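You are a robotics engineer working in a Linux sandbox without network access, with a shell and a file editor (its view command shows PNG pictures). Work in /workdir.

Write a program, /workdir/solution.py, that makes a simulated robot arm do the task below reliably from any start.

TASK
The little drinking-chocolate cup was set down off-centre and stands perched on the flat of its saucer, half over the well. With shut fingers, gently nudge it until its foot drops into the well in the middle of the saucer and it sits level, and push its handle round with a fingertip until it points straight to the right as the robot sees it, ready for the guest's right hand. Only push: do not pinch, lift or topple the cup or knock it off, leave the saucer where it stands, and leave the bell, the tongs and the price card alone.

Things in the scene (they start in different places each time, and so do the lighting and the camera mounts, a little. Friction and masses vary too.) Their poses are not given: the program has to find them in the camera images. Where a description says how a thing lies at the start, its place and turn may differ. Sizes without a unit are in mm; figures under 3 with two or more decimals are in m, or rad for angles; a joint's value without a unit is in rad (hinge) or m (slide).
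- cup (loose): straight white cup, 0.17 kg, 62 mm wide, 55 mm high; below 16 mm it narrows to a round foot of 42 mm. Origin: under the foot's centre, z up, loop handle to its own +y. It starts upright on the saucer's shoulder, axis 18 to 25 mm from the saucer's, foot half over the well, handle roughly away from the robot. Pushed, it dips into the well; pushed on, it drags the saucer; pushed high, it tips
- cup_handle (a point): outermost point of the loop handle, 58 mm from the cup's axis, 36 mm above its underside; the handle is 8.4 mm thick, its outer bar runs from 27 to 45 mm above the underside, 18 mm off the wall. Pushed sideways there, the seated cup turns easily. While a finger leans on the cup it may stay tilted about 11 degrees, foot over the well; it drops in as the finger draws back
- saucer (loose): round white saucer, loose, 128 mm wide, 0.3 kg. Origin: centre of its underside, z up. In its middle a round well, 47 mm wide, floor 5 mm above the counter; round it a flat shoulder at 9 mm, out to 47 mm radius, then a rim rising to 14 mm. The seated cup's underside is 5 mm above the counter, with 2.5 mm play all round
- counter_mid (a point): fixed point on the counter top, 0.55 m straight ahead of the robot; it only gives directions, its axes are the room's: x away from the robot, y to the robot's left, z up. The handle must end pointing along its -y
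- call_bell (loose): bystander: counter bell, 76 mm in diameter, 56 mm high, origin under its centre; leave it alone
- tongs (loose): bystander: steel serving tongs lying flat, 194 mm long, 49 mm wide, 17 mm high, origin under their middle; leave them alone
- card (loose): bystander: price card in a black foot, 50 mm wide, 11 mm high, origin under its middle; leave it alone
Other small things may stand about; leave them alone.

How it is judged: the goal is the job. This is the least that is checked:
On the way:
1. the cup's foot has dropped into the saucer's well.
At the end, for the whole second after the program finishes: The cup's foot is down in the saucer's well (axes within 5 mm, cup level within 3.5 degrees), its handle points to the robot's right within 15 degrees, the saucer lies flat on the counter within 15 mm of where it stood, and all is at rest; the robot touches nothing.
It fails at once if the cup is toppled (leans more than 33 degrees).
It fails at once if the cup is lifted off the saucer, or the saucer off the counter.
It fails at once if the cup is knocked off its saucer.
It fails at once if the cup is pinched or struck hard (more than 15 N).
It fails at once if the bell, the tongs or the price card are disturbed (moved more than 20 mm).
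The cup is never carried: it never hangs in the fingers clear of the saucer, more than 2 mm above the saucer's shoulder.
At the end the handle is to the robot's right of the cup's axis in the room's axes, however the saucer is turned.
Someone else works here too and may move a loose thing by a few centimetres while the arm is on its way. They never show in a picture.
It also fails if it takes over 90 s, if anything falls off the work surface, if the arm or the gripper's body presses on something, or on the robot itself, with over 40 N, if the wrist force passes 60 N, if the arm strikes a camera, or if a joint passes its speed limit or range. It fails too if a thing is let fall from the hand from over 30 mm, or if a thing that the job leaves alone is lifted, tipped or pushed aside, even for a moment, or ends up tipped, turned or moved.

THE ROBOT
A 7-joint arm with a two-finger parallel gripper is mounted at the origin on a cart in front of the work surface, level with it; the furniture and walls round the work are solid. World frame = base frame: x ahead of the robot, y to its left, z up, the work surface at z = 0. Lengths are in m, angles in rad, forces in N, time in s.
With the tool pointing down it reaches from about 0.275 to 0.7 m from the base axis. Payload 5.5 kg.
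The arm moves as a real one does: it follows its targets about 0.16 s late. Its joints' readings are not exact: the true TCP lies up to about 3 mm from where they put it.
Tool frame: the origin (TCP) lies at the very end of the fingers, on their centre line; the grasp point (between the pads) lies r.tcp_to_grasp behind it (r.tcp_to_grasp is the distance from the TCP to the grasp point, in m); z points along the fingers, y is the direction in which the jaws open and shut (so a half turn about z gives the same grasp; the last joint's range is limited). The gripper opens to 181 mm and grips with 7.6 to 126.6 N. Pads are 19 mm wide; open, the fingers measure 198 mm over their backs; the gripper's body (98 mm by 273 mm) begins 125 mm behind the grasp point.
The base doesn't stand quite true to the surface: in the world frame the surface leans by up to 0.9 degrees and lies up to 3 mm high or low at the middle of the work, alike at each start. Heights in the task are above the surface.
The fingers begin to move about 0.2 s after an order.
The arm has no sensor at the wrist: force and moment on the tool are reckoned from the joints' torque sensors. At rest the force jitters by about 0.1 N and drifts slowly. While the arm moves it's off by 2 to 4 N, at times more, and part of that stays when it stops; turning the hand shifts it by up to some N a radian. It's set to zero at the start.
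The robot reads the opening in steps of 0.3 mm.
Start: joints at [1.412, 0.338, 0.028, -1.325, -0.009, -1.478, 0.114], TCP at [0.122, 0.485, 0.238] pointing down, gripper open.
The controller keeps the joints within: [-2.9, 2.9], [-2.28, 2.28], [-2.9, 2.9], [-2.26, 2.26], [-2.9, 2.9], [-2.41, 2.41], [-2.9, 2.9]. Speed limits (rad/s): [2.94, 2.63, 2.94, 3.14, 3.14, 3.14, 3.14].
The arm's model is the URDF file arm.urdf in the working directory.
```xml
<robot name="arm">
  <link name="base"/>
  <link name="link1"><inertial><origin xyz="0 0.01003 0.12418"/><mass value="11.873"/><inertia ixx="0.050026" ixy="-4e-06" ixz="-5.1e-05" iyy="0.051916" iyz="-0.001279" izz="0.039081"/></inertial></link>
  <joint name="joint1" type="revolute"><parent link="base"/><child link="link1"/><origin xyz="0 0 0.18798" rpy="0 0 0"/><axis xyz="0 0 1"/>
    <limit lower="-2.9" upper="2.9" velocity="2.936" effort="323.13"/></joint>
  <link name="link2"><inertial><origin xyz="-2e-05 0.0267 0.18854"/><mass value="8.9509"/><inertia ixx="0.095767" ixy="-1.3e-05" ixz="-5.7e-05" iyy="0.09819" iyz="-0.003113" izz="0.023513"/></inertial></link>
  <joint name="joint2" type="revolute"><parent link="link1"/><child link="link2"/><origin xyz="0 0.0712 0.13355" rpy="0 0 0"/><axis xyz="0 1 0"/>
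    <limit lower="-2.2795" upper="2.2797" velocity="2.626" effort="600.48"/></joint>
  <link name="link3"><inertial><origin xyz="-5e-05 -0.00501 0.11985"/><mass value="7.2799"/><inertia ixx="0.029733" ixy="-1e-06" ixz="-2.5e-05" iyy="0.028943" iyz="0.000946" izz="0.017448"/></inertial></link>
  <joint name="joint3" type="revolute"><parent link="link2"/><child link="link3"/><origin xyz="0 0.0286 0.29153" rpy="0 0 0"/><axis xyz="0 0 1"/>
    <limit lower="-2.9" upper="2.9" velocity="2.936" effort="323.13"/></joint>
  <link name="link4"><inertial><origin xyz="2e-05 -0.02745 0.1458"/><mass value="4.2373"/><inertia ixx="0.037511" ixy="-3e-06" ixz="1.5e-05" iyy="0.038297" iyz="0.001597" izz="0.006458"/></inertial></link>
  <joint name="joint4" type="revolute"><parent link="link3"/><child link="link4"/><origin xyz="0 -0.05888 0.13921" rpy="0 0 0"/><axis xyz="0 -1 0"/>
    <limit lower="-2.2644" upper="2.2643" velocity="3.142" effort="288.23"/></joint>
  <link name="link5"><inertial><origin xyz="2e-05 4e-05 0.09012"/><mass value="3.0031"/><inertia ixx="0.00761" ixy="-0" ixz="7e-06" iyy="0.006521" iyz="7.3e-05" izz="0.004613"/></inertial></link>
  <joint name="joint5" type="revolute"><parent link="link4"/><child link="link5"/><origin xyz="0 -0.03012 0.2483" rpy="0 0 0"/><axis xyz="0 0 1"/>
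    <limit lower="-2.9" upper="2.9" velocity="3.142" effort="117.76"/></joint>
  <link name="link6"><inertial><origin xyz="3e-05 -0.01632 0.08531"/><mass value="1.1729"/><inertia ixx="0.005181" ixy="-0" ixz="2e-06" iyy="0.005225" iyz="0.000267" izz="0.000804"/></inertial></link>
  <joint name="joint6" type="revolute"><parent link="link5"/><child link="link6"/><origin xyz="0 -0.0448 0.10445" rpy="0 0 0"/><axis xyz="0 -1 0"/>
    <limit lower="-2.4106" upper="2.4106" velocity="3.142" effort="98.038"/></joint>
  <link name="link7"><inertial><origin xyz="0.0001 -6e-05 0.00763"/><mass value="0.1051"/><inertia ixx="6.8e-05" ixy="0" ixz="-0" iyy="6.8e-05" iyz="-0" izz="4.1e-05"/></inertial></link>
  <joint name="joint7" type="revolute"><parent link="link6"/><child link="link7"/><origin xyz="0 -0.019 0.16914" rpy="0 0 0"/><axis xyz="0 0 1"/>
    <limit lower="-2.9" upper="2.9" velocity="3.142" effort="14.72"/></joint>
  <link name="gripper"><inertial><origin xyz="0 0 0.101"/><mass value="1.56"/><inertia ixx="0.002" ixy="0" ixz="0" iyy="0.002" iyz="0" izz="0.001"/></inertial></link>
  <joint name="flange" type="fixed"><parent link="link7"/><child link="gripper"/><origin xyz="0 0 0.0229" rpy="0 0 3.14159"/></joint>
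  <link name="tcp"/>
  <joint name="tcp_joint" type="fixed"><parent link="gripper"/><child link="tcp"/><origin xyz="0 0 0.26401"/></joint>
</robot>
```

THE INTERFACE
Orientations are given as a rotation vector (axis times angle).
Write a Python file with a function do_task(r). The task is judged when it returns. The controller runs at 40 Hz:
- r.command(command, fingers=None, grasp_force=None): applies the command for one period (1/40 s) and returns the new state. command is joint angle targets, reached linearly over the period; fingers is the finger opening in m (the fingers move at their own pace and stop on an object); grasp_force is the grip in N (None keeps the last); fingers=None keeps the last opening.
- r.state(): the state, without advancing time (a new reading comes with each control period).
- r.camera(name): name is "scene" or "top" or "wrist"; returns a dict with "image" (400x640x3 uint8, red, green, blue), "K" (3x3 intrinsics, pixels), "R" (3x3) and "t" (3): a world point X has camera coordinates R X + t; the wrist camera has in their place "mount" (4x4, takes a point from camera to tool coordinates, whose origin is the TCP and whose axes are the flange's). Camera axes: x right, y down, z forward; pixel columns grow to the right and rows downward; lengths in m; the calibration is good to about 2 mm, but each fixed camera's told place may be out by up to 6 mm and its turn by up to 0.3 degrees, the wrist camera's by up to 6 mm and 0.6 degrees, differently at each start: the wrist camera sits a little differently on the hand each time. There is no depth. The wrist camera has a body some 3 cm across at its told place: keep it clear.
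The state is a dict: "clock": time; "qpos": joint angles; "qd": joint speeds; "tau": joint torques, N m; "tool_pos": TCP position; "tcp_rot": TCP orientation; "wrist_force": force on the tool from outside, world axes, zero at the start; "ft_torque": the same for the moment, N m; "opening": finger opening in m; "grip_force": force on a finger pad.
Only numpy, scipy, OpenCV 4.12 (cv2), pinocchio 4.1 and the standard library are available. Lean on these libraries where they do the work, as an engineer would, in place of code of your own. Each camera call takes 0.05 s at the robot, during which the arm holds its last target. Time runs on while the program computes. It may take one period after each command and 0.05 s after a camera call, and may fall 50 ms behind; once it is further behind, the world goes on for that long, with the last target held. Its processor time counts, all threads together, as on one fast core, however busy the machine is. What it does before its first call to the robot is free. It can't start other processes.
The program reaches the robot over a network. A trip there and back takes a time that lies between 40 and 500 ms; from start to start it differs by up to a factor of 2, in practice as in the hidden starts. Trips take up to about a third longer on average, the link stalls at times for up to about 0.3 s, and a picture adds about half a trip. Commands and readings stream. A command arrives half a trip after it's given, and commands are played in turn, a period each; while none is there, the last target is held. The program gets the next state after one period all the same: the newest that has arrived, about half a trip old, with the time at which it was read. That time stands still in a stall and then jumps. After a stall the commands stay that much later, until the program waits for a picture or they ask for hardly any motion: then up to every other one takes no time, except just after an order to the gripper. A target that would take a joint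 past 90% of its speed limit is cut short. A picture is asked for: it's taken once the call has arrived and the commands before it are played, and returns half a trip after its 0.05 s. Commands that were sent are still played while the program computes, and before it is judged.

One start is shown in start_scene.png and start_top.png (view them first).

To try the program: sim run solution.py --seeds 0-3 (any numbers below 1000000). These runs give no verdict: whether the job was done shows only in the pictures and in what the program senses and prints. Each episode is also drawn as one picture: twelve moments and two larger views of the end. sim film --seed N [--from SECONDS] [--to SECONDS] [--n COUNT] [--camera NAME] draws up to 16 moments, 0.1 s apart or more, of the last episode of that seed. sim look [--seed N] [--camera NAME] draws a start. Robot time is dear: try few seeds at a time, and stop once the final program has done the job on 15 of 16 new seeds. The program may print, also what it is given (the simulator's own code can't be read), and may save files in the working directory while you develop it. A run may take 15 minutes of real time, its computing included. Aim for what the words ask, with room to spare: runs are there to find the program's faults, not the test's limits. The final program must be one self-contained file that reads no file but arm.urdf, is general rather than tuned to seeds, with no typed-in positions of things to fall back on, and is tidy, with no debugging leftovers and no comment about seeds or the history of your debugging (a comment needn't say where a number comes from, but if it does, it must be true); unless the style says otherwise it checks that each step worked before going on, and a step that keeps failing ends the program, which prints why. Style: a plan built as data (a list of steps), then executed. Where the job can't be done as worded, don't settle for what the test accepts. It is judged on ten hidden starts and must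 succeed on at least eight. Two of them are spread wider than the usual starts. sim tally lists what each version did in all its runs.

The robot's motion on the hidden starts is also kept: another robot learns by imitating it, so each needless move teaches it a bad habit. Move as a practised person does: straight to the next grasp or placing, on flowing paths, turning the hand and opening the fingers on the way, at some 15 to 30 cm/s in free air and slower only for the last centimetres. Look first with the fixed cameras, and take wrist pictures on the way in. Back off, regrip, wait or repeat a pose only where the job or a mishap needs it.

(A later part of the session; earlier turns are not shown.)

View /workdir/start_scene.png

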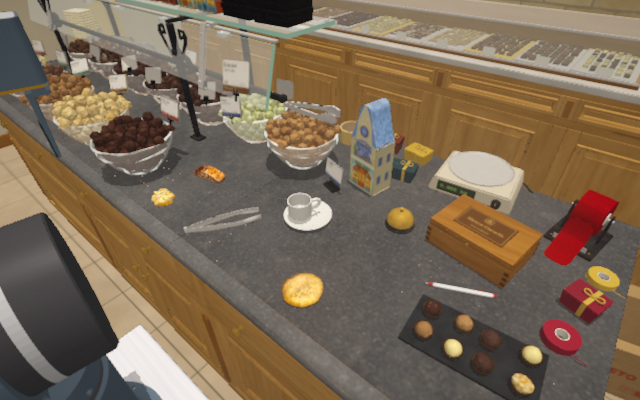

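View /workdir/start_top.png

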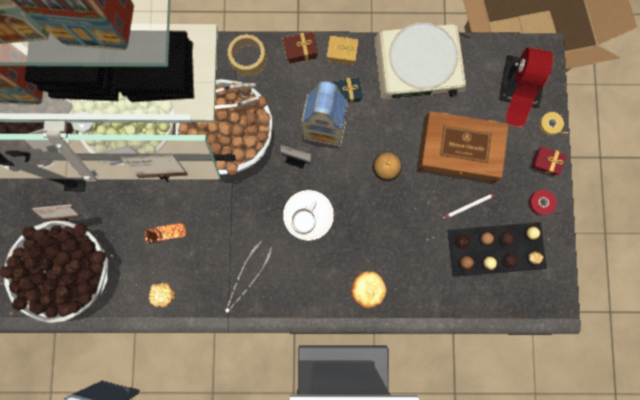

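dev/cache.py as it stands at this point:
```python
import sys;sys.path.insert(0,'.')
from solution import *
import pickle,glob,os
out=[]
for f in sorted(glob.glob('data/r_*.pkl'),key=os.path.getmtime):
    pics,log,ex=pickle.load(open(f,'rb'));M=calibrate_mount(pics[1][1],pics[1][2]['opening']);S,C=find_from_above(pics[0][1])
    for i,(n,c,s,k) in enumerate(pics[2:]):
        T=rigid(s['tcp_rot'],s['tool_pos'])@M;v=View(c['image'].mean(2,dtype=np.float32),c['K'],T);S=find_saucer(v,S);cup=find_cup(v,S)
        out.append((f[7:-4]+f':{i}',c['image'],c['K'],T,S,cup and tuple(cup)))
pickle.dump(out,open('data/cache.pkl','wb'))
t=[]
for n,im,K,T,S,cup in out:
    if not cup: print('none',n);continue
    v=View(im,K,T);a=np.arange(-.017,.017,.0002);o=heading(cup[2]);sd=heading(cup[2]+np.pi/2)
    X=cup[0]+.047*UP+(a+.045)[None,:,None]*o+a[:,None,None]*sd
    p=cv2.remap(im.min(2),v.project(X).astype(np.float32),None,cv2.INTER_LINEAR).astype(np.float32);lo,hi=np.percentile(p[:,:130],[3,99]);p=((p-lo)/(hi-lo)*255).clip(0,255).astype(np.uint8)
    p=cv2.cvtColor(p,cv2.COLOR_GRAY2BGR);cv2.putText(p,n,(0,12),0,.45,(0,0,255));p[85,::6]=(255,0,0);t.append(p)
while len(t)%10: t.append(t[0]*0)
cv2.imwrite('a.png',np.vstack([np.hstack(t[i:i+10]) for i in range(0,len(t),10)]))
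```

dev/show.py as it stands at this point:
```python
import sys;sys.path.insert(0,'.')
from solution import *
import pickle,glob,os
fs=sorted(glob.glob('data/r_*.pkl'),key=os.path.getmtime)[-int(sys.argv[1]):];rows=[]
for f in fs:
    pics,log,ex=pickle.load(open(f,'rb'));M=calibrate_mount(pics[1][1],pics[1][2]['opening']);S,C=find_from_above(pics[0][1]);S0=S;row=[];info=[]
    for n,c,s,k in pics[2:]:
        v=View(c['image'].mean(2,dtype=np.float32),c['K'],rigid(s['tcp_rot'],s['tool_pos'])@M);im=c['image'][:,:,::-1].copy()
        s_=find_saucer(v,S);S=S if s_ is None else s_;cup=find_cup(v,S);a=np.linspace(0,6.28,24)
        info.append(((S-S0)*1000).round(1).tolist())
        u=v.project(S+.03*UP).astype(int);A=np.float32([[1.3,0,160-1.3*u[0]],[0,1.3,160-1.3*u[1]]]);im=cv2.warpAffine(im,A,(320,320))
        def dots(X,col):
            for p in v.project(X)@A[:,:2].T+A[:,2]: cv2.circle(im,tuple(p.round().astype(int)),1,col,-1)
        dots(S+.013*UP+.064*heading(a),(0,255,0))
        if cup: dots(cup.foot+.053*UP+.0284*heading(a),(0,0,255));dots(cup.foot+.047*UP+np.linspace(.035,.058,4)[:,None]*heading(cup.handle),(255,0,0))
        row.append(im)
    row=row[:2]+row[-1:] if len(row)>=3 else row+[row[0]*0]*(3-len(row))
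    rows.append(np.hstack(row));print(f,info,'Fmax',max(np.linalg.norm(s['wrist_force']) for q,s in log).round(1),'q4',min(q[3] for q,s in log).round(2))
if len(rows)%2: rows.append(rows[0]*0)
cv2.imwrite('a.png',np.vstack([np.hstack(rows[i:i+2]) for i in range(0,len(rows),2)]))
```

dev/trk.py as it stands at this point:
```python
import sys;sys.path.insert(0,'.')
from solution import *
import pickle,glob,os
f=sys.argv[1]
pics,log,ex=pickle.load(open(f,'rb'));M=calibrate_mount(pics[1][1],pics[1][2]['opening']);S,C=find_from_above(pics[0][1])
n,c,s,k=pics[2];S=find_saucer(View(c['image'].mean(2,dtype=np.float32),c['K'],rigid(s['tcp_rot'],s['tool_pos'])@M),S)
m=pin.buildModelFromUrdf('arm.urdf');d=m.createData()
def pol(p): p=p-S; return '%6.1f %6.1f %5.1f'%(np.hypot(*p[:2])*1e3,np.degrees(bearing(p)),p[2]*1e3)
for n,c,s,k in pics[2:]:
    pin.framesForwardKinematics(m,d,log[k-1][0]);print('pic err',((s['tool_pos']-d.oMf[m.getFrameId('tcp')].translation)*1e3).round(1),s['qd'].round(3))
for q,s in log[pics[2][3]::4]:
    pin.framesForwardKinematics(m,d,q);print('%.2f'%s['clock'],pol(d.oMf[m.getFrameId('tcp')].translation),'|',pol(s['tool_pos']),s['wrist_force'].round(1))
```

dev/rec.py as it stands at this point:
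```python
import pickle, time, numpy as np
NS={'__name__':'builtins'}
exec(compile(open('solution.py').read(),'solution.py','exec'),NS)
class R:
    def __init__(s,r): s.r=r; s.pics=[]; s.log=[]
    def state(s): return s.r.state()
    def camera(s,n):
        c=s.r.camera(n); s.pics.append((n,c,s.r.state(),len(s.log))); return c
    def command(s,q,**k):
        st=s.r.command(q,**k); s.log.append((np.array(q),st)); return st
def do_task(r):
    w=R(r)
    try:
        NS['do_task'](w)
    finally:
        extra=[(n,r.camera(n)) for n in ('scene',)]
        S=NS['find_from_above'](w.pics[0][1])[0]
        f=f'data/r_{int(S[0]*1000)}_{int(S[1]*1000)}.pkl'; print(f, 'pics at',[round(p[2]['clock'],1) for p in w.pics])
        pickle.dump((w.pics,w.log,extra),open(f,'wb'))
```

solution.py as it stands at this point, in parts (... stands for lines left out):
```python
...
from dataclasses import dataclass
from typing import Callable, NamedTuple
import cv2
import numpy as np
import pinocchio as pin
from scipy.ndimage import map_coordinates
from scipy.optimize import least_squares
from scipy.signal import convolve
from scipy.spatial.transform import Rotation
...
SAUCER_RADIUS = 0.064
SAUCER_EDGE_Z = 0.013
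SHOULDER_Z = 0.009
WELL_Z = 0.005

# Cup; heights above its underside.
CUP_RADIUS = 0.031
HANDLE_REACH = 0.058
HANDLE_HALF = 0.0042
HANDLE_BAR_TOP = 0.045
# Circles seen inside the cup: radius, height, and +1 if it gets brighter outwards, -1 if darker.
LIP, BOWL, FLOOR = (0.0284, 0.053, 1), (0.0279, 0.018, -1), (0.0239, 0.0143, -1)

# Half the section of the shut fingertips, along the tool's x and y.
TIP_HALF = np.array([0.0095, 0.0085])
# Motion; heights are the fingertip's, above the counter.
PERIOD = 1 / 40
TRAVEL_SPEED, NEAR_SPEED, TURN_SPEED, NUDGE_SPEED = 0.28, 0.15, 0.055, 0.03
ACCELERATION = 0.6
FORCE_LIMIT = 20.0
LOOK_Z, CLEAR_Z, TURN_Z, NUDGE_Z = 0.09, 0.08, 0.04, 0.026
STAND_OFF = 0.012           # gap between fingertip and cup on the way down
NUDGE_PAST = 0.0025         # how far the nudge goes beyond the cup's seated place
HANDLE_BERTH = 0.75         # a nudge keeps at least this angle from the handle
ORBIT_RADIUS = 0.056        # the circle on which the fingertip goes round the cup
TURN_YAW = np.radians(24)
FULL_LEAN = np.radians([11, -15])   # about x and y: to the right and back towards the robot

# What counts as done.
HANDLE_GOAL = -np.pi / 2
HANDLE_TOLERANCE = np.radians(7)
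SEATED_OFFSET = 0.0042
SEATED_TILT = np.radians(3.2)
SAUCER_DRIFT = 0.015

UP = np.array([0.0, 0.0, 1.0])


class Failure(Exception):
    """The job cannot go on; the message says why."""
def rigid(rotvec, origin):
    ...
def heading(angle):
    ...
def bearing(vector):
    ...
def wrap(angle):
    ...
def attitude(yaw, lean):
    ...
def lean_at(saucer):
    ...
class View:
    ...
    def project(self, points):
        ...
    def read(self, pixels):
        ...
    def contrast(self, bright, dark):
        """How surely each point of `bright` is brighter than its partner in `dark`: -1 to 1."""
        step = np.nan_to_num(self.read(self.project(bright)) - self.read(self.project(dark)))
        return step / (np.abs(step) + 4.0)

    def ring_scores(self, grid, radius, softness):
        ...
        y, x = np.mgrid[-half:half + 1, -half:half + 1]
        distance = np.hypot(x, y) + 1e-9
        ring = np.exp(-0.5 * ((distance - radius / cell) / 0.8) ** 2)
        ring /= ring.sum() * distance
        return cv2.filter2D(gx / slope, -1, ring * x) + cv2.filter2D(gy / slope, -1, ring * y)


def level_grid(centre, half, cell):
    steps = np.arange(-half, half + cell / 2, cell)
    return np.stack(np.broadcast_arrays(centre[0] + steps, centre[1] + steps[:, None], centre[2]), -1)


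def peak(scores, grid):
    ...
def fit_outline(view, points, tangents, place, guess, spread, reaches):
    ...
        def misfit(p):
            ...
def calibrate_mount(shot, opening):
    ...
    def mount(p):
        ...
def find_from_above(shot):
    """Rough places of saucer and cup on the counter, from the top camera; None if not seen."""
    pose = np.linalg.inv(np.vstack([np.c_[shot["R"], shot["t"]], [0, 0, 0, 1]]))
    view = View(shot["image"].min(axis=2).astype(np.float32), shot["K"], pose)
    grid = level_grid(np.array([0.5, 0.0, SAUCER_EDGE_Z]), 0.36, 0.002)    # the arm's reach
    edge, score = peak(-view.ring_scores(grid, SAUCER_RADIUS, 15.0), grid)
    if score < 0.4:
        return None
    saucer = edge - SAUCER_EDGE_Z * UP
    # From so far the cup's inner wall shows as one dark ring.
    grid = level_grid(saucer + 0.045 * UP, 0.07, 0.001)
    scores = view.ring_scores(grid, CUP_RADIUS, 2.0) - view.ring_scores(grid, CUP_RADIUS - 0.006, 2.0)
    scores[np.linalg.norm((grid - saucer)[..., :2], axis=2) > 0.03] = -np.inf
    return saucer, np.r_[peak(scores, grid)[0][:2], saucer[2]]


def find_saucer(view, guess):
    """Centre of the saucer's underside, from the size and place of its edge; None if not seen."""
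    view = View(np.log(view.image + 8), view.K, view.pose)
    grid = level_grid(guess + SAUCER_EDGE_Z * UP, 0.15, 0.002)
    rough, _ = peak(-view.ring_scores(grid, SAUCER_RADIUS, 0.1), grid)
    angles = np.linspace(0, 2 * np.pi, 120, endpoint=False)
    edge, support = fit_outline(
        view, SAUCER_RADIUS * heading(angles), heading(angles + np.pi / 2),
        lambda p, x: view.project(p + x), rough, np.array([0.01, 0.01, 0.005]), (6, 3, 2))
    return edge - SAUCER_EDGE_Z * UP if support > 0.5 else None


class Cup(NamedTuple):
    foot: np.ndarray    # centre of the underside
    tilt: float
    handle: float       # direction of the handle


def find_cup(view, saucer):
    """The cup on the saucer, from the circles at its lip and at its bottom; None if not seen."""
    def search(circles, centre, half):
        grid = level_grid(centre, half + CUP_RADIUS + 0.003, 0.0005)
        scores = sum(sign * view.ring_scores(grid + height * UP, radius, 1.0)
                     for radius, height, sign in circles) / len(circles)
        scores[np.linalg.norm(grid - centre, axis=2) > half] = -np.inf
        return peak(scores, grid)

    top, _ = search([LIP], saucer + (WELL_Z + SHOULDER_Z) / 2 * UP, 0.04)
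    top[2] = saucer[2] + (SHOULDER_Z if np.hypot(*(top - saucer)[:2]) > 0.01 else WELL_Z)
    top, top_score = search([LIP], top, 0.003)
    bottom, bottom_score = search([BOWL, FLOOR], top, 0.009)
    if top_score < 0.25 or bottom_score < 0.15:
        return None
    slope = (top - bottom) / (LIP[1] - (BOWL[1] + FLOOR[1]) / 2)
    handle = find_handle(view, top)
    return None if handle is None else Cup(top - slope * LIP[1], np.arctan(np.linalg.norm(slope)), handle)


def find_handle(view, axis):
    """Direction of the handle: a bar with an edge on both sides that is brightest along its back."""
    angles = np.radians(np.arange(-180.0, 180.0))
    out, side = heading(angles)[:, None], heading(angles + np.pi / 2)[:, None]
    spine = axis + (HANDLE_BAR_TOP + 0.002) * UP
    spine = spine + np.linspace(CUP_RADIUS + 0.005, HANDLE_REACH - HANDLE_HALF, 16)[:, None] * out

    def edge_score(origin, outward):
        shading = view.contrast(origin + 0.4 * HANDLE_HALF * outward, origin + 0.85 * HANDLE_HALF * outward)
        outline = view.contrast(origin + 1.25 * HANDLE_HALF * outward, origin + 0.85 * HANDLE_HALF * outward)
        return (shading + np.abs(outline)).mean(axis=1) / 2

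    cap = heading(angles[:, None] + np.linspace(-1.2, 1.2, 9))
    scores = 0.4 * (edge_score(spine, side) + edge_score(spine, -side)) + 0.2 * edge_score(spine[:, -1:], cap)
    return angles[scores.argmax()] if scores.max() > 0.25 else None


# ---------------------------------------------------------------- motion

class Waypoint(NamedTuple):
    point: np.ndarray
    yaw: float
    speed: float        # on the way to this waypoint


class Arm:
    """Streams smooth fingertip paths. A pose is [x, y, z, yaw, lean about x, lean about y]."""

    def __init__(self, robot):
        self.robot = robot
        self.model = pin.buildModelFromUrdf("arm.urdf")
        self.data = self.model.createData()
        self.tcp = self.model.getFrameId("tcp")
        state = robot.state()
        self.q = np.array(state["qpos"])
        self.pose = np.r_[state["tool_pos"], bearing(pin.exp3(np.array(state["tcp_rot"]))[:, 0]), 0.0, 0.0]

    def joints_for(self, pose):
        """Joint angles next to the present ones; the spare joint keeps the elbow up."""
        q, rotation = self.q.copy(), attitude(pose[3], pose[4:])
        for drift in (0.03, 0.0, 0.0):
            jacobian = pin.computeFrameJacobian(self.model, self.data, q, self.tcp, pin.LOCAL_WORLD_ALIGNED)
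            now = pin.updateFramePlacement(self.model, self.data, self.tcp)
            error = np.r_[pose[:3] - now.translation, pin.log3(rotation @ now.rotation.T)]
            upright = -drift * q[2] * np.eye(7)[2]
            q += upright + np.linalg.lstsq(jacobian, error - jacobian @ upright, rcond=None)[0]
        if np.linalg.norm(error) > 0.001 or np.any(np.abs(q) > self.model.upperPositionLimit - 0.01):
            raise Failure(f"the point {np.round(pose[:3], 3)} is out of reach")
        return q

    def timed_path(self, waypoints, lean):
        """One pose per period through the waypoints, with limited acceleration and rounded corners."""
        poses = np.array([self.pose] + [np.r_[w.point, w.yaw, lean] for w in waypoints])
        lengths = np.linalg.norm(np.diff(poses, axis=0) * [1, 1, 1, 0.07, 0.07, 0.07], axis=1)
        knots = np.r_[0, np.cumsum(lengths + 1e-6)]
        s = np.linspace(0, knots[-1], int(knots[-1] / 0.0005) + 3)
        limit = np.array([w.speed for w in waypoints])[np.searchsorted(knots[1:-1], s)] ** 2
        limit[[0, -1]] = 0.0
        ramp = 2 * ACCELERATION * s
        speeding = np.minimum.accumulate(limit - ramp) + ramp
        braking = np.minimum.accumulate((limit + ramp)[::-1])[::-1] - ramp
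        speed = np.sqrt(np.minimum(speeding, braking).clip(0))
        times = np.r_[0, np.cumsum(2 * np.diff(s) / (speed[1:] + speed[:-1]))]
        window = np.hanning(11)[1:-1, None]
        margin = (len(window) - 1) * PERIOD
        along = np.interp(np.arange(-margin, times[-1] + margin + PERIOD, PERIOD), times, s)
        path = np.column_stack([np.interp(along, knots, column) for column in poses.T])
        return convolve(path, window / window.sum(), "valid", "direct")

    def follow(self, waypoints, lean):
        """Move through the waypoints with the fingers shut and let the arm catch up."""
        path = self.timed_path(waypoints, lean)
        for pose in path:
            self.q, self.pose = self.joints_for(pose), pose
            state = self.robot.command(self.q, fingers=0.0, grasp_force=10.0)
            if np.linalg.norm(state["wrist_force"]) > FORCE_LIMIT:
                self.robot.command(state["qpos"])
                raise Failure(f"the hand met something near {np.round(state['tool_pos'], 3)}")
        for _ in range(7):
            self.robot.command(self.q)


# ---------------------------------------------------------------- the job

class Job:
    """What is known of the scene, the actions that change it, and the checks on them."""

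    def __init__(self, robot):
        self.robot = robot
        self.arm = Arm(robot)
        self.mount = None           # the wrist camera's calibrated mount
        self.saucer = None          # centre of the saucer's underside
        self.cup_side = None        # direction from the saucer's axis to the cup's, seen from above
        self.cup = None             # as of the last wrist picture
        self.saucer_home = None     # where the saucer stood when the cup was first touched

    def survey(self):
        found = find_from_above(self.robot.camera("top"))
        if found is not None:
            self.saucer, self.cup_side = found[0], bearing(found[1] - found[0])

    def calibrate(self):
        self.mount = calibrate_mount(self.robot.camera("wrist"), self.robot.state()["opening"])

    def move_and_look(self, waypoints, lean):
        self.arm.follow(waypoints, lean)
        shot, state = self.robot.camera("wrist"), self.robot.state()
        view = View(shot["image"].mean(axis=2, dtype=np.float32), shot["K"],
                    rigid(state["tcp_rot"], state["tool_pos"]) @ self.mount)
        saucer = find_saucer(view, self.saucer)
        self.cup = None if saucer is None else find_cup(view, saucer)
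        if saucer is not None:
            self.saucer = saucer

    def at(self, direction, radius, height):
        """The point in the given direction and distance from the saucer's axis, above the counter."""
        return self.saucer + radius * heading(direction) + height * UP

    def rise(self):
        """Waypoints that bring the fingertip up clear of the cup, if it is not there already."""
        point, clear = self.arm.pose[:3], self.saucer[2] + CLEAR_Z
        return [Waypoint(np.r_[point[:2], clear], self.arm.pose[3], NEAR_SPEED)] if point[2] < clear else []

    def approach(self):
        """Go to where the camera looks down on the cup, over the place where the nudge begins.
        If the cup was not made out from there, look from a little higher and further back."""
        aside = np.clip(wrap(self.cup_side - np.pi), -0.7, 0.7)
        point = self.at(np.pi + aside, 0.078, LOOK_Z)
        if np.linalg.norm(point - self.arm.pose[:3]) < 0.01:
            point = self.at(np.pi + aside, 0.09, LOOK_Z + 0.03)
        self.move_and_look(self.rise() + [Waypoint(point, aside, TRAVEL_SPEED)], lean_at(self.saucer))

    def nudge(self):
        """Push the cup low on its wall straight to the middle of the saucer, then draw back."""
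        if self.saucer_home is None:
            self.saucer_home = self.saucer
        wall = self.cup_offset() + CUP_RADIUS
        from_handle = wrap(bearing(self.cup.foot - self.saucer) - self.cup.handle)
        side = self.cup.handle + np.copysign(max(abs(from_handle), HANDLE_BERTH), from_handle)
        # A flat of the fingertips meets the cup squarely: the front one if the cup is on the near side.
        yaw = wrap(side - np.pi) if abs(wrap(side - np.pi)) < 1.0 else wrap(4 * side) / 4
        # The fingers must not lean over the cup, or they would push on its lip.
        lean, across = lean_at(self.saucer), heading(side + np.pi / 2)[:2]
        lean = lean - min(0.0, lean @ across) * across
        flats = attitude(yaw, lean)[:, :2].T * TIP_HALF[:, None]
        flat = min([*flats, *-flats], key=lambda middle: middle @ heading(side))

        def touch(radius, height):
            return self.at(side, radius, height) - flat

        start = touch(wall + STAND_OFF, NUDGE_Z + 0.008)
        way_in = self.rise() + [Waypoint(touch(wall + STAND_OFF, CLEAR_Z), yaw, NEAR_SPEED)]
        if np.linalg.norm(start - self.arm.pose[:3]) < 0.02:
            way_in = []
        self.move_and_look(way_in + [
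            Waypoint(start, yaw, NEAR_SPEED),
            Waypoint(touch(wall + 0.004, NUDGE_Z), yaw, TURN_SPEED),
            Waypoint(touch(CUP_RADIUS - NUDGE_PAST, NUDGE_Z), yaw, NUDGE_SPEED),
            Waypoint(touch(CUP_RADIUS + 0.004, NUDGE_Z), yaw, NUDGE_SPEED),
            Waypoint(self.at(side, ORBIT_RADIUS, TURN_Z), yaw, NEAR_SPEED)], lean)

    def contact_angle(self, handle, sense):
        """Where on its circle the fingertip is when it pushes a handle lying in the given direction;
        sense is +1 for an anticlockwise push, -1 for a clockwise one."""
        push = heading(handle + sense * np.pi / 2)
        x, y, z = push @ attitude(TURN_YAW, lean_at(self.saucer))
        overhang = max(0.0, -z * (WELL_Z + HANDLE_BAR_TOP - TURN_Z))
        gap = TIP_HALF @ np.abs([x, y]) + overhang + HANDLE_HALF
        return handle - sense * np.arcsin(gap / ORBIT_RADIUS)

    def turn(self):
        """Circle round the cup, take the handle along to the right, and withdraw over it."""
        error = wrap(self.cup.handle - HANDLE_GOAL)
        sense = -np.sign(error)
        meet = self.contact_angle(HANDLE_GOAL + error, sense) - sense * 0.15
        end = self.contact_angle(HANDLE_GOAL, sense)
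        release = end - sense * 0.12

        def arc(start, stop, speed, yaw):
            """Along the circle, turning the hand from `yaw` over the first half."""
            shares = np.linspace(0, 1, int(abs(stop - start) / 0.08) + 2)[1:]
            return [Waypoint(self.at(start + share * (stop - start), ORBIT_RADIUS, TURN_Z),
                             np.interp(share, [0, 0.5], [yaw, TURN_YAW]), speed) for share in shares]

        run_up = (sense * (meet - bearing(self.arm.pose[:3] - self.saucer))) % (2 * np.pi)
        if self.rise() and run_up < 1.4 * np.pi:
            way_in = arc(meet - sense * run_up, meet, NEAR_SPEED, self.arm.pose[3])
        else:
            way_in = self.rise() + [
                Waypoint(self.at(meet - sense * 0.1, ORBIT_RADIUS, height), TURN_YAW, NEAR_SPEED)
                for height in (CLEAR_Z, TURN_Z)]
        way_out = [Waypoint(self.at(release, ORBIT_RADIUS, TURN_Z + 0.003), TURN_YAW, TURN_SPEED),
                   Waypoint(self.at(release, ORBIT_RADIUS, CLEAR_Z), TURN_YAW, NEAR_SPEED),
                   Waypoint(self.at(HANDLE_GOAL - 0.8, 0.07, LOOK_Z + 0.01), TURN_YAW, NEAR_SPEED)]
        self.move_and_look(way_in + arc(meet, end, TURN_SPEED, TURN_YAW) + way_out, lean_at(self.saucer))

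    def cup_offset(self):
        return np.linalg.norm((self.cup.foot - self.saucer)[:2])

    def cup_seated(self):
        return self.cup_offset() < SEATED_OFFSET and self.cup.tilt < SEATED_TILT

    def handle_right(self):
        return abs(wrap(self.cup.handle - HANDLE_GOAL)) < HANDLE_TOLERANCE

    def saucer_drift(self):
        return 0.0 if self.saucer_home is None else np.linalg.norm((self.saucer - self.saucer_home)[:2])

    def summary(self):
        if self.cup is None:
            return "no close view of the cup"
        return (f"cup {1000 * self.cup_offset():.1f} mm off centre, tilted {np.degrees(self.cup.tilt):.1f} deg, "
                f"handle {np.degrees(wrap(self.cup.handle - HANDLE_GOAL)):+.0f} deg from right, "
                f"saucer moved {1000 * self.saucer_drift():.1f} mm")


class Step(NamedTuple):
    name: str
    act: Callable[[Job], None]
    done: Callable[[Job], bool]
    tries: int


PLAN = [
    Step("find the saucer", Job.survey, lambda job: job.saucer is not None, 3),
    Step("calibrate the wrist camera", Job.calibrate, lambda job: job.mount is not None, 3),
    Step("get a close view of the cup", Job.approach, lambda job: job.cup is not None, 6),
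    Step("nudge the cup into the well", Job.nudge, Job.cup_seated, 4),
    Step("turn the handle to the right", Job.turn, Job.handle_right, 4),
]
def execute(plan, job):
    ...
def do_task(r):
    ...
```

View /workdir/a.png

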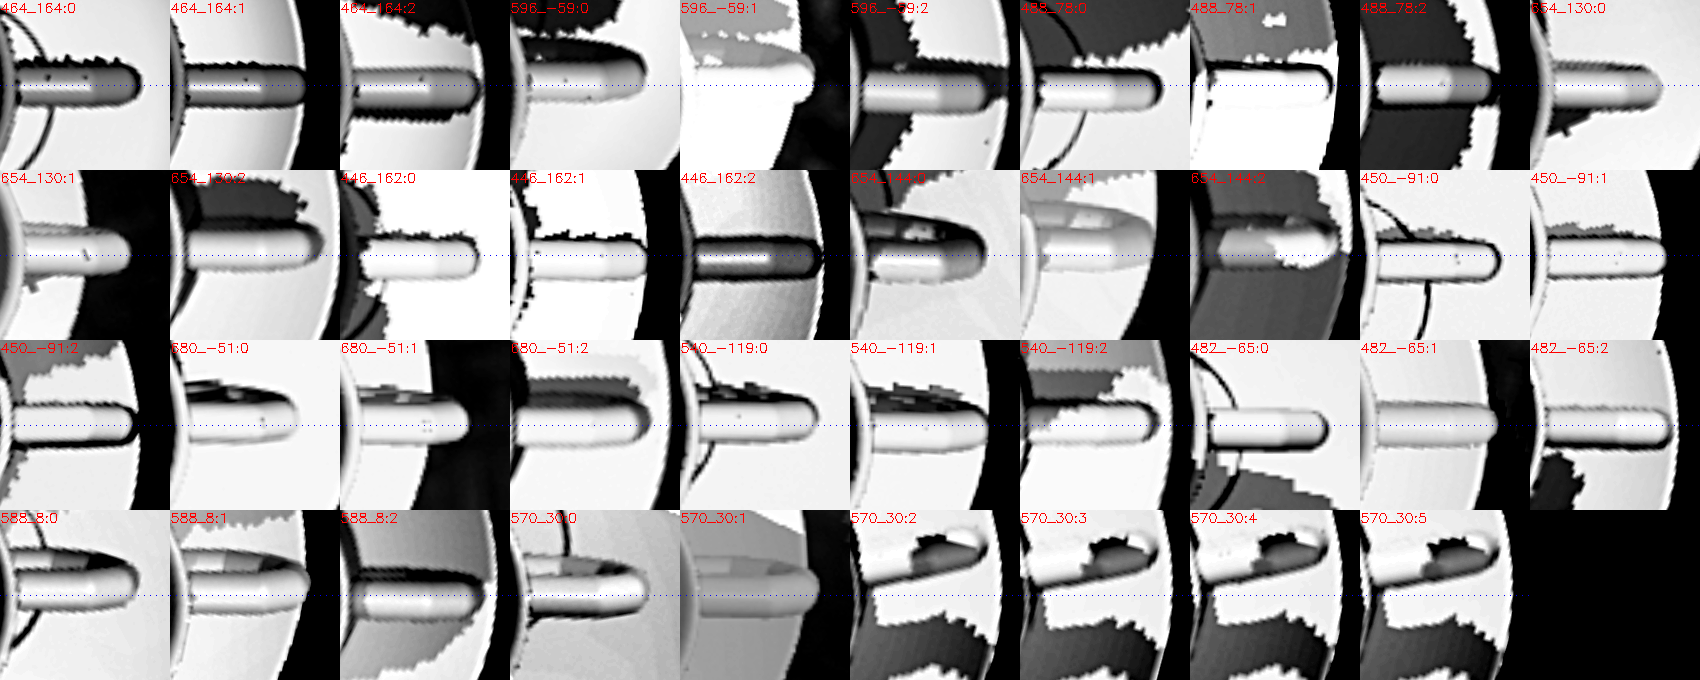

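```bash
cd /workdir; cat > dev/h.py <<'E'
import sys;sys.path.insert(0,'.')
from solution import *
import pickle,itertools
D=pickle.load(open('data/cache.pkl','rb'))
ang=np.radians(np.arange(-180.,180));out,side=heading(ang)[:,None],heading(ang+np.pi/2)[:,None]
def feats(v,axis,soft):
    def con(a,b):
        s=np.nan_to_num(v.read(v.project(a))-v.read(v.project(b)));return s/(abs(s)+soft)
    spine=axis+.047*UP+np.linspace(.035,.052,16)[:,None]*out;H=HANDLE_HALF
    def e(o,w):
        t=np.cross(w,UP);at=lambda k:o+k*H*w
        return np.array([con(at(.4),at(.85)).mean(1),abs(con(at(1.25),at(.85))).mean(1),con(at(.3),at(.6)).mean(1),con(at(.6),at(.9)).mean(1),abs(con(at(1)+.001*t,at(1)-.001*t)).mean(1)])
    cap=heading(ang[:,None]+np.linspace(-1.2,1.2,9))
    return e(spine,side),e(spine,-side),e(axis+.044*UP+.0525*out,cap)
for ch in('mean','min'):
  for soft in(4,2,1):
    F=[]
    for n,im,K,T,S,cup in D:
        v=View(im.mean(2,dtype=np.float32) if ch=='mean' else im.min(2).astype(np.float32),K,T)
        top=cup[0].copy(); 
        import solution; keep=solution.find_handle; got=[]; solution.find_handle=lambda v,a:got.append(a) or 0.
        find_cup(v,S);solution.find_handle=keep
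        tr=cup[2] if not(n.startswith('570_30') and n[-1]>'1') else -np.pi/2-.02
        F.append((feats(v,got[0],soft),tr))
    for w in([.5,.5,0,0,0],[0,.5,.25,.25,0],[0,.5,.25,.25,-.3],[0,.33,.33,.33,-.3],[0,.5,.25,.25,-.5]):
      for wc in(.2,.33):
        m=[];b=[]
        for (a,c,cap),tr in F:
            s=(1-wc)/2*np.dot(w,a+c)+wc*np.dot(w,cap);d=abs(wrap(ang-tr));m.append(s[d<.06].max()-s[d>.1].max());b.append(s.max())
        print(ch,soft,w,wc,np.sort(m)[:6].round(2),round(min(b),2),D[np.argmin(m)][0])
E
python dev/h.py
```

```text
mean 4 [0.5, 0.5, 0, 0, 0] 0.2 [0.02 0.1  0.12 0.14 0.15 0.15] 0.48 596_-59:1
mean 4 [0.5, 0.5, 0, 0, 0] 0.33 [0.05 0.17 0.17 0.19 0.21 0.22] 0.5 596_-59:1
mean 4 [0, 0.5, 0.25, 0.25, 0] 0.2 [0.04 0.04 0.05 0.05 0.05 0.17] 0.4 596_-59:1
mean 4 [0, 0.5, 0.25, 0.25, 0] 0.33 [0.06 0.11 0.11 0.11 0.12 0.13] 0.41 596_-59:1
mean 4 [0, 0.5, 0.25, 0.25, -0.3] 0.2 [0.06 0.07 0.08 0.08 0.09 0.16] 0.31 596_-59:1
mean 4 [0, 0.5, 0.25, 0.25, -0.3] 0.33 [0.08 0.12 0.12 0.12 0.13 0.13] 0.33 596_-59:1
mean 4 [0, 0.33, 0.33, 0.33, -0.3] 0.2 [0.07 0.09 0.09 0.11 0.11 0.15] 0.24 570_30:5
mean 4 [0, 0.33, 0.33, 0.33, -0.3] 0.33 [0.08 0.1  0.1  0.11 0.12 0.12] 0.26 570_30:5
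mean 4 [0, 0.5, 0.25, 0.25, -0.5] 0.2 [0.08 0.09 0.09 0.11 0.11 0.14] 0.25 596_-59:1
mean 4 [0, 0.5, 0.25, 0.25, -0.5] 0.33 [0.1  0.12 0.13 0.14 0.14 0.14] 0.27 596_-59:1
mean 2 [0.5, 0.5, 0, 0, 0] 0.2 [0.02 0.13 0.15 0.16 0.18 0.19] 0.55 596_-59:1
mean 2 [0.5, 0.5, 0, 0, 0] 0.33 [0.05 0.2  0.2  0.22 0.26 0.27] 0.58 596_-59:1
mean 2 [0, 0.5, 0.25, 0.25, 0] 0.2 [0.01 0.07 0.08 0.08 0.09 0.15] 0.46 596_-59:1
mean 2 [0, 0.5, 0.25, 0.25, 0] 0.33 [0.03 0.14 0.14 0.15 0.15 0.16] 0.5 596_-59:1
mean 2 [0, 0.5, 0.25, 0.25, -0.3] 0.2 [0.04 0.09 0.1  0.11 0.12 0.16] 0.34 596_-59:1
mean 2 [0, 0.5, 0.25, 0.25, -0.3] 0.33 [0.07 0.14 0.15 0.15 0.15 0.16] 0.37 596_-59:1
mean 2 [0, 0.33, 0.33, 0.33, -0.3] 0.2 [0.08 0.1  0.12 0.14 0.15 0.15] 0.28 570_30:5
mean 2 [0, 0.33, 0.33, 0.33, -0.3] 0.33 [0.07 0.11 0.14 0.15 0.15 0.16] 0.29 596_-59:1
mean 2 [0, 0.5, 0.25, 0.25, -0.5] 0.2 [0.07 0.1  0.12 0.13 0.13 0.13] 0.26 596_-59:1
mean 2 [0, 0.5, 0.25, 0.25, -0.5] 0.33 [0.08 0.13 0.14 0.14 0.16 0.16] 0.28 596_-59:1
mean 1 [0.5, 0.5, 0, 0, 0] 0.2 [0.01 0.16 0.17 0.18 0.23 0.24] 0.59 596_-59:1
mean 1 [0.5, 0.5, 0, 0, 0] 0.33 [0.04 0.21 0.22 0.24 0.27 0.31] 0.64 596_-59:1
mean 1 [0, 0.5, 0.25, 0.25, 0] 0.2 [-0.01  0.1   0.11  0.13  0.13  0.17] 0.51 596_-59:1
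mean 1 [0, 0.5, 0.25, 0.25, 0] 0.33 [0.01 0.17 0.17 0.18 0.19 0.19] 0.53 596_-59:1
mean 1 [0, 0.5, 0.25, 0.25, -0.3] 0.2 [0.03 0.11 0.14 0.14 0.14 0.18] 0.35 596_-59:1
mean 1 [0, 0.5, 0.25, 0.25, -0.3] 0.33 [0.04 0.16 0.17 0.18 0.18 0.19] 0.38 596_-59:1
mean 1 [0, 0.33, 0.33, 0.33, -0.3] 0.2 [0.09 0.1  0.15 0.17 0.18 0.19] 0.3 596_-59:1
mean 1 [0, 0.33, 0.33, 0.33, -0.3] 0.33 [0.04 0.13 0.17 0.18 0.18 0.18] 0.32 596_-59:1
mean 1 [0, 0.5, 0.25, 0.25, -0.5] 0.2 [0.06 0.11 0.13 0.15 0.16 0.16] 0.27 596_-59:1
mean 1 [0, 0.5, 0.25, 0.25, -0.5] 0.33 [0.05 0.15 0.15 0.16 0.17 0.18] 0.28 596_-59:1
min 4 [0.5, 0.5, 0, 0, 0] 0.2 [0.05 0.15 0.16 0.19 0.19 0.2 ] 0.54 596_-59:1
min 4 [0.5, 0.5, 0, 0, 0] 0.33 [0.07 0.21 0.21 0.23 0.26 0.27] 0.59 596_-59:1
min 4 [0, 0.5, 0.25, 0.25, 0] 0.2 [0.05 0.09 0.09 0.1  0.11 0.19] 0.46 596_-59:1
min 4 [0, 0.5, 0.25, 0.25, 0] 0.33 [0.07 0.15 0.15 0.16 0.18 0.18] 0.5 596_-59:1
min 4 [0, 0.5, 0.25, 0.25, -0.3] 0.2 [0.05 0.1  0.11 0.13 0.14 0.19] 0.32 596_-59:1
min 4 [0, 0.5, 0.25, 0.25, -0.3] 0.33 [0.07 0.15 0.16 0.17 0.17 0.18] 0.34 596_-59:1
min 4 [0, 0.33, 0.33, 0.33, -0.3] 0.2 [0.1  0.1  0.13 0.15 0.17 0.18] 0.3 596_-59:1
min 4 [0, 0.33, 0.33, 0.33, -0.3] 0.33 [0.1  0.12 0.15 0.16 0.17 0.17] 0.3 596_-59:1
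min 4 [0, 0.5, 0.25, 0.25, -0.5] 0.2 [0.07 0.11 0.13 0.15 0.15 0.17] 0.25 596_-59:1
min 4 [0, 0.5, 0.25, 0.25, -0.5] 0.33 [0.1  0.15 0.16 0.17 0.17 0.18] 0.27 596_-59:1
min 2 [0.5, 0.5, 0, 0, 0] 0.2 [0.04 0.19 0.2  0.2  0.24 0.26] 0.59 596_-59:1
min 2 [0.5, 0.5, 0, 0, 0] 0.33 [0.07 0.24 0.25 0.26 0.29 0.3 ] 0.64 596_-59:1
min 2 [0, 0.5, 0.25, 0.25, 0] 0.2 [0.03 0.12 0.14 0.14 0.16 0.21] 0.5 596_-59:1
min 2 [0, 0.5, 0.25, 0.25, 0] 0.33 [0.05 0.19 0.19 0.19 0.21 0.21] 0.54 596_-59:1
min 2 [0, 0.5, 0.25, 0.25, -0.3] 0.2 [0.04 0.13 0.15 0.17 0.17 0.22] 0.34 596_-59:1
min 2 [0, 0.5, 0.25, 0.25, -0.3] 0.33 [0.06 0.18 0.19 0.2  0.2  0.2 ] 0.37 596_-59:1
min 2 [0, 0.33, 0.33, 0.33, -0.3] 0.2 [0.1  0.13 0.15 0.18 0.2  0.22] 0.31 596_-59:1
min 2 [0, 0.33, 0.33, 0.33, -0.3] 0.33 [0.08 0.13 0.16 0.17 0.18 0.21] 0.33 596_-59:1
min 2 [0, 0.5, 0.25, 0.25, -0.5] 0.2 [0.08 0.12 0.13 0.16 0.17 0.19] 0.26 596_-59:1
min 2 [0, 0.5, 0.25, 0.25, -0.5] 0.33 [0.09 0.16 0.16 0.19 0.19 0.19] 0.28 596_-59:1
min 1 [0.5, 0.5, 0, 0, 0] 0.2 [0.03 0.21 0.22 0.22 0.26 0.3 ] 0.62 596_-59:1
min 1 [0.5, 0.5, 0, 0, 0] 0.33 [0.06 0.23 0.25 0.26 0.28 0.29] 0.67 596_-59:1
min 1 [0, 0.5, 0.25, 0.25, 0] 0.2 [0.01 0.17 0.18 0.19 0.2  0.24] 0.54 596_-59:1
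min 1 [0, 0.5, 0.25, 0.25, 0] 0.33 [0.03 0.19 0.19 0.19 0.2  0.24] 0.57 596_-59:1
min 1 [0, 0.5, 0.25, 0.25, -0.3] 0.2 [0.04 0.15 0.17 0.19 0.2  0.24] 0.36 596_-59:1
min 1 [0, 0.5, 0.25, 0.25, -0.3] 0.33 [0.05 0.19 0.2  0.2  0.21 0.23] 0.38 596_-59:1
min 1 [0, 0.33, 0.33, 0.33, -0.3] 0.2 [0.1  0.16 0.18 0.2  0.2  0.26] 0.33 596_-59:1
min 1 [0, 0.33, 0.33, 0.33, -0.3] 0.33 [0.05 0.13 0.16 0.17 0.18 0.24] 0.33 596_-59:1
min 1 [0, 0.5, 0.25, 0.25, -0.5] 0.2 [0.08 0.13 0.14 0.17 0.18 0.22] 0.26 596_-59:1
min 1 [0, 0.5, 0.25, 0.25, -0.5] 0.33 [0.08 0.16 0.16 0.19 0.19 0.21] 0.28 596_-59:1
```

```bash
cd /workdir; python - <<'E'
s=open('solution.py').read()
def rep(a,b,n=1):
    global s
    assert s.count(a)==n,a
    s=s.replace(a,b)
a=s.index("def find_handle");b=s.index("# ---------------------------------------------------------------- motion")
s=s[:a]+'''def find_handle(view, axis):
    """Direction of the handle: a round bar with a round end, brightest along its back; None if not seen."""
    angles = np.radians(np.arange(-180.0, 180.0))
    out, side = heading(angles)[:, None], heading(angles + np.pi / 2)[:, None]
    back = axis + (HANDLE_BAR_TOP + 0.002) * UP + np.linspace(0.035, 0.052, 16)[:, None] * out
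    end = axis + (HANDLE_BAR_TOP - 0.001) * UP + 0.0525 * out

    def edge_score(middle, outward):
        inside, edge, outside = (middle + share * HANDLE_HALF * outward for share in (0.4, 0.85, 1.25))
        return (view.contrast(inside, edge) + np.abs(view.contrast(outside, edge))).mean(axis=1) / 2

    round_end = heading(angles[:, None] + np.linspace(-1.2, 1.2, 9))
    scores = (edge_score(back, side) + edge_score(back, -side) + edge_score(end, round_end)) / 3
    return angles[scores.argmax()] if scores.max() > 0.35 else None


'''+s[b:]
rep("(np.abs(step) + 4.0)","(np.abs(step) + 2.0)")
rep("HANDLE_REACH = 0.058\n","")
rep('''View(shot["image"].mean(axis=2, dtype=np.float32), shot["K"],
                    rigid(''','''View(whiteness(shot), shot["K"], rigid(''')
rep('''shot["image"].min(axis=2).astype(np.float32)''','whiteness(shot)')
rep('''def level_grid(''','''def whiteness(shot):
    """The darkest colour channel: it sets white china apart and is the last to be overexposed."""
    return shot["image"].min(axis=2).astype(np.float32)


def level_grid(''')
rep('''    slope = (top - bottom) / (LIP[1] - (BOWL[1] + FLOOR[1]) / 2)
''','''    tilt = np.arctan2(np.linalg.norm(top - bottom), LIP[1] - (BOWL[1] + FLOOR[1]) / 2)
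''')
rep("Cup(top - slope * LIP[1], np.arctan(np.linalg.norm(slope)), handle)","Cup(bottom, tilt, handle)")
rep("# centre of the underside","# centre of its bottom")
rep("np.radians(7)","np.radians(9)");rep("0.0042\nSEATED_TILT = np.radians(3.2)","0.0045\nSEATED_TILT = np.radians(3.4)")
rep("Job.handle_right, 4","Job.handle_right, 3")
open('solution.py','w').write(s)
E
sed -i "s/c\['image'\].mean(2,dtype=np.float32)/whiteness(c)/" dev/cache.py dev/show.py dev/trk.py
python dev/cache.py; python - <<'E'
import pickle,numpy as np,sys
from solution import *
import solution
sc=[];pk=solution.peak
solution.peak=lambda s,g:(sc.append(round(float(s.max()),2)),pk(s,g))[1]
for n,im,K,T,S,c in pickle.load(open('data/cache.pkl','rb')):
    sc.clear();find_cup(View(im.min(2).astype(np.float32),K,T),S);print(n,round(np.linalg.norm((c[0]-S)[:2])*1e3,1),np.degrees(c[1:]).round(1),sc)
E
sed -n '1,/^S=/p' dev/clear.py > dev/c4.py; cat >> dev/c4.py <<'E'
import pickle
pics,log,ex=pickle.load(open('data/r_654_144.pkl','rb'))
for q,s in log[200::4]:
    R=Ro.from_rotvec(s['tcp_rot']).as_matrix();c=cl(s['tool_pos'],R)
    if c<.03:
        L=(P-s['tool_pos'])@R;d=np.abs(L-[0,0,-.2])-[.049,.137,.064];print(s['tool_pos'].round(3),round(c*1e3),P[np.linalg.norm(np.maximum(d,0),axis=1).argmin()].round(3))
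E
python dev/c4.py
```

```bash
cd /workdir; cat > dev/fault.py <<'E'
exec(open('dev/rec.py').read())
_ffa=NS['find_from_above'];J=NS['Job'];PL=NS['PLAN'];mode={}
def ffa(shot):
    S,C=_ffa(shot)
    if mode: return S,C
    k=[.592,.487,.463,.532]; k=int(np.argmin(abs(np.array(k)-S[0])));mode['k']=k
    d=np.array([[.04,0,0],[-.04,0,0],[0.02,.035,0],[.02,-.035,0]][k]);print('fault',k,d);return S+d,C+d
NS['find_from_above']=ffa
def once(f,name,vals):
    left=[1]
    def g(job):
        old=NS[name]
        if left: left.pop();NS[name]=old+vals[mode['k']]
        f(job)
    return g
def nudge(job,left=[1]):
    old=NS['NUDGE_PAST']
    if left: left.pop();NS['NUDGE_PAST']=[-.006,-.003,-.010,.006][mode['k']]
    J.nudge(job);NS['NUDGE_PAST']=old
def turn(job,left=[1]):
    old=NS['HANDLE_GOAL']
    if left: left.pop();NS['HANDLE_GOAL']+=[.3,-.3,-.25,.25][mode['k']]
    J.turn(job);NS['HANDLE_GOAL']=old
PL[3]=PL[3]._replace(act=nudge);PL[4]=PL[4]._replace(act=turn)
E
sim run dev/fault.py --seeds 0,2,3,122 | grep -v "done$"; python dev/show.py 4
```

```text
464_164:0 19.6 [  0. -34.] [0.84, 0.87, 0.8]
464_164:1 2.5 [  0.8 -41. ] [0.89, 0.88, 0.82]
464_164:2 2.2 [  0.8 -91. ] [0.9, 0.91, 0.85]
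596_-59:0 20.9 [  1.1 -21. ] [0.67, 0.75, 0.53]
596_-59:1 2.1 [  0.8 -24. ] [0.73, 0.72, 0.42]
596_-59:2 2.2 [  0. -93.] [0.86, 0.86, 0.67]
488_78:0 21.4 [  1.1 -38. ] [0.88, 0.91, 0.78]
488_78:1 2.2 [  0.8 -37. ] [0.91, 0.9, 0.82]
488_78:2 2.1 [  0.8 -92. ] [0.95, 0.94, 0.83]
654_130:0 23.0 [ 0.8 23. ] [0.84, 0.87, 0.71]
654_130:1 2.5 [ 1.1 23. ] [0.89, 0.86, 0.64]
654_130:2 1.5 [  1.7 -92. ] [0.89, 0.87, 0.55]
446_162:0 19.1 [ 0.8 14. ] [0.85, 0.86, 0.82]
446_162:1 1.1 [ 0.8 15. ] [0.87, 0.88, 0.81]
446_162:2 2.1 [  0.8 -90. ] [0.86, 0.85, 0.79]
654_144:0 20.9 [  0.8 -25. ] [0.79, 0.83, 0.52]
654_144:1 2.7 [  1.7 -24. ] [0.78, 0.76, 0.54]
654_144:2 2.1 [  0.8 -89. ] [0.83, 0.83, 0.55]
450_-91:0 24.0 [ 0.8 16. ] [0.94, 0.95, 0.9]
450_-91:1 2.5 [ 0.8 10. ] [0.96, 0.96, 0.89]
450_-91:2 2.2 [  0.8 -89. ] [0.95, 0.95, 0.85]
680_-51:0 20.1 [1.7 5. ] [0.84, 0.89, 0.63]
680_-51:1 2.5 [1.7 7. ] [0.88, 0.88, 0.7]
680_-51:2 3.4 [  1.6 -89. ] [0.89, 0.88, 0.6]
540_-119:0 19.3 [  0.8 -16. ] [0.9, 0.94, 0.75]
540_-119:1 1.8 [  1.1 -14. ] [0.94, 0.91, 0.68]
540_-119:2 2.7 [  1.7 -89. ] [0.91, 0.91, 0.73]
482_-65:0 21.5 [  0.8 -12. ] [0.93, 0.94, 0.87]
482_-65:1 2.5 [  0. -10.] [0.95, 0.94, 0.9]
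482_-65:2 1.8 [  0.8 -90. ] [0.9, 0.88, 0.81]
588_8:0 20.1 [  1.1 -40. ] [0.82, 0.88, 0.7]
588_8:1 1.1 [  0.8 -40. ] [0.87, 0.86, 0.71]
588_8:2 2.5 [  0.8 -92. ] [0.84, 0.82, 0.65]
570_30:0 23.3 [  0. -19.] [0.81, 0.86, 0.69]
570_30:1 2.1 [  0. -25.] [0.88, 0.83, 0.6]
570_30:2 2.7 [  0.8 -91. ] [0.89, 0.86, 0.67]
570_30:3 2.7 [  0.8 -91. ] [0.89, 0.86, 0.67]
570_30:4 2.7 [  0.8 -91. ] [0.89, 0.86, 0.67]
570_30:5 2.7 [  0.8 -91. ] [0.89, 0.86, 0.68]
[0.608 0.182 0.037] 28 [0.652 0.297 0.233]
[0.617 0.191 0.037] 23 [0.652 0.297 0.233]
[0.626 0.198 0.037] 30 [0.652 0.297 0.233]
[0.674 0.201 0.037] 26 [0.652 0.297 0.233]
[0.687 0.193 0.037] 19 [0.652 0.297 0.233]
[0.697 0.183 0.036] 15 [0.652 0.297 0.233]
[0.706 0.168 0.037] 10 [0.781 0.041 0.17 ]
[0.71  0.159 0.037] 5 [0.779 0.029 0.17 ]
[0.712 0.155 0.038] 5 [0.779 0.029 0.17 ]
[0.712 0.151 0.038] 7 [0.779 0.029 0.17 ]
[0.712 0.144 0.038] 10 [0.779 0.029 0.17 ]
[0.712 0.138 0.038] 12 [0.779 0.029 0.17 ]
[0.712 0.133 0.038] 15 [0.779 0.029 0.17 ]
[0.707 0.127 0.037] 21 [0.779 0.029 0.17 ]
[0.703 0.122 0.037] 26 [0.779 0.029 0.17 ]
```

```text
seed 0: ran (19.21 s, 0.29 s of it while the program computed)
  peaks (forces smoothed over 0.04 s; joint_speed as a share of its limit): {'wrist_N': 2.5, 'joint_speed': 0.56}
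  printed:
    fault 0 [0.04 0.   0.  ]
    get a close view of the cup: cup 20.9 mm off centre, tilted 1.6 deg, handle +70 deg from right, saucer moved 0.0 mm
    nudge the cup into the well: cup 5.8 mm off centre, tilted 8.0 deg, handle -116 deg from right, saucer moved 2.5 mm
    nudge the cup into the well: cup 1.8 mm off centre, tilted 0.0 deg, handle +64 deg from right, saucer moved 0.9 mm
    turn the handle to the right: cup 2.2 mm off centre, tilted 0.0 deg, handle +16 deg from right, saucer moved 0.8 mm
    turn the handle to the right: cup 2.1 mm off centre, tilted 0.0 deg, handle -2 deg from right, saucer moved 0.9 mm
    Done: the cup sits in the well with its handle to the right.
    data/r_596_-59.pkl pics at [0.2, 0.6, 4.3, 7.0, 10.3, 14.1, 17.4]
seed 2: ran (17.97 s, 0.31 s of it while the program computed)
  peaks (forces smoothed over 0.04 s; joint_speed as a share of its limit): {'wrist_N': 2.31, 'joint_speed': 0.54}
  printed:
    fault 1 [-0.04  0.    0.  ]
    get a close view of the cup: cup 21.4 mm off centre, tilted 0.8 deg, handle +52 deg from right, saucer moved 0.0 mm
    nudge the cup into the well: cup 3.2 mm off centre, tilted 5.6 deg, handle -114 deg from right, saucer moved 2.7 mm
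    nudge the cup into the well: cup 2.5 mm off centre, tilted 1.6 deg, handle +49 deg from right, saucer moved 1.7 mm
    turn the handle to the right: cup 2.5 mm off centre, tilted 1.6 deg, handle -15 deg from right, saucer moved 1.2 mm
    turn the handle to the right: cup 2.1 mm off centre, tilted 0.8 deg, handle -3 deg from right, saucer moved 1.5 mm
    Done: the cup sits in the well with its handle to the right.
    data/r_488_78.pkl pics at [0.2, 0.5, 3.4, 6.3, 9.4, 13.5, 16.3]
seed 3: ran (16.22 s, 0.28 s of it while the program computed)
  peaks (forces smoothed over 0.04 s; joint_speed as a share of its limit): {'wrist_N': 2.16, 'joint_speed': 0.38}
  printed:
    fault 2 [0.02  0.035 0.   ]
    get a close view of the cup: cup 19.1 mm off centre, tilted 0.8 deg, handle +57 deg from right, saucer moved 0.0 mm
    nudge the cup into the well: cup 4.9 mm off centre, tilted 7.3 deg, handle +49 deg from right, saucer moved 2.3 mm
    nudge the cup into the well: cup 0.5 mm off centre, tilted 0.0 deg, handle +47 deg from right, saucer moved 1.9 mm
    turn the handle to the right: cup 2.2 mm off centre, tilted 1.1 deg, handle -13 deg from right, saucer moved 1.2 mm
    turn the handle to the right: cup 1.6 mm off centre, tilted 0.8 deg, handle -5 deg from right, saucer moved 1.3 mm
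    Done: the cup sits in the well with its handle to the right.
    data/r_464_164.pkl pics at [0.2, 0.4, 3.0, 5.5, 7.6, 12.0, 14.6]
seed 122: ran (16.2 s, 0.24 s of it while the program computed)
  peaks (forces smoothed over 0.04 s; joint_speed as a share of its limit): {'wrist_N': 2.41, 'joint_speed': 0.31}
  printed:
    fault 3 [ 0.02  -0.035  0.   ]
    get a close view of the cup: cup 19.6 mm off centre, tilted 0.8 deg, handle +59 deg from right, saucer moved 0.0 mm
    nudge the cup into the well: cup 2.2 mm off centre, tilted 0.8 deg, handle +57 deg from right, saucer moved 1.4 mm
    turn the handle to the right: cup 3.0 mm off centre, tilted 1.6 deg, handle +14 deg from right, saucer moved 1.5 mm
    turn the handle to the right: cup 1.6 mm off centre, tilted 0.8 deg, handle +0 deg from right, saucer moved 1.4 mm
    Done: the cup sits in the well with its handle to the right.
    data/r_526_30.pkl pics at [0.2, 0.4, 3.8, 7.2, 11.2, 14.5]
seed 0 drawn, picture: /workdir/pics/film_28_0.png
seed 2 drawn, picture: /workdir/pics/film_28_2.png
seed 3 drawn, picture: /workdir/pics/film_28_3.png
seed 122 drawn, picture: /workdir/pics/film_28_122.png
4 run
data/r_464_164.pkl [[0.7, 4.4, -2.2], [-1.4, 5.4, -2.6], [-0.7, 5.8, -2.2], [-0.4, 4.9, -2.5], [-0.6, 4.5, -2.6]] Fmax 7.0 q4 -1.98
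data/r_526_30.pkl [[8.3, 2.2, 0.3], [9.5, 2.9, -0.4], [9.7, 1.6, -0.7], [9.6, 1.7, -0.6]] Fmax 4.0 q4 -1.92
data/r_488_78.pkl [[-3.9, -2.9, -0.2], [-5.7, -0.9, -0.6], [-5.1, -1.7, 0.6], [-5.2, -2.9, -0.9], [-5.4, -2.9, -1.0]] Fmax 5.6 q4 -1.94
data/r_596_-59.pkl [[-3.6, 0.7, 1.3], [-4.8, 2.9, 0.6], [-3.7, 1.6, 1.5], [-4.3, 1.1, 0.2], [-4.4, 0.2, -0.1]] Fmax 10.1 q4 -1.87
```

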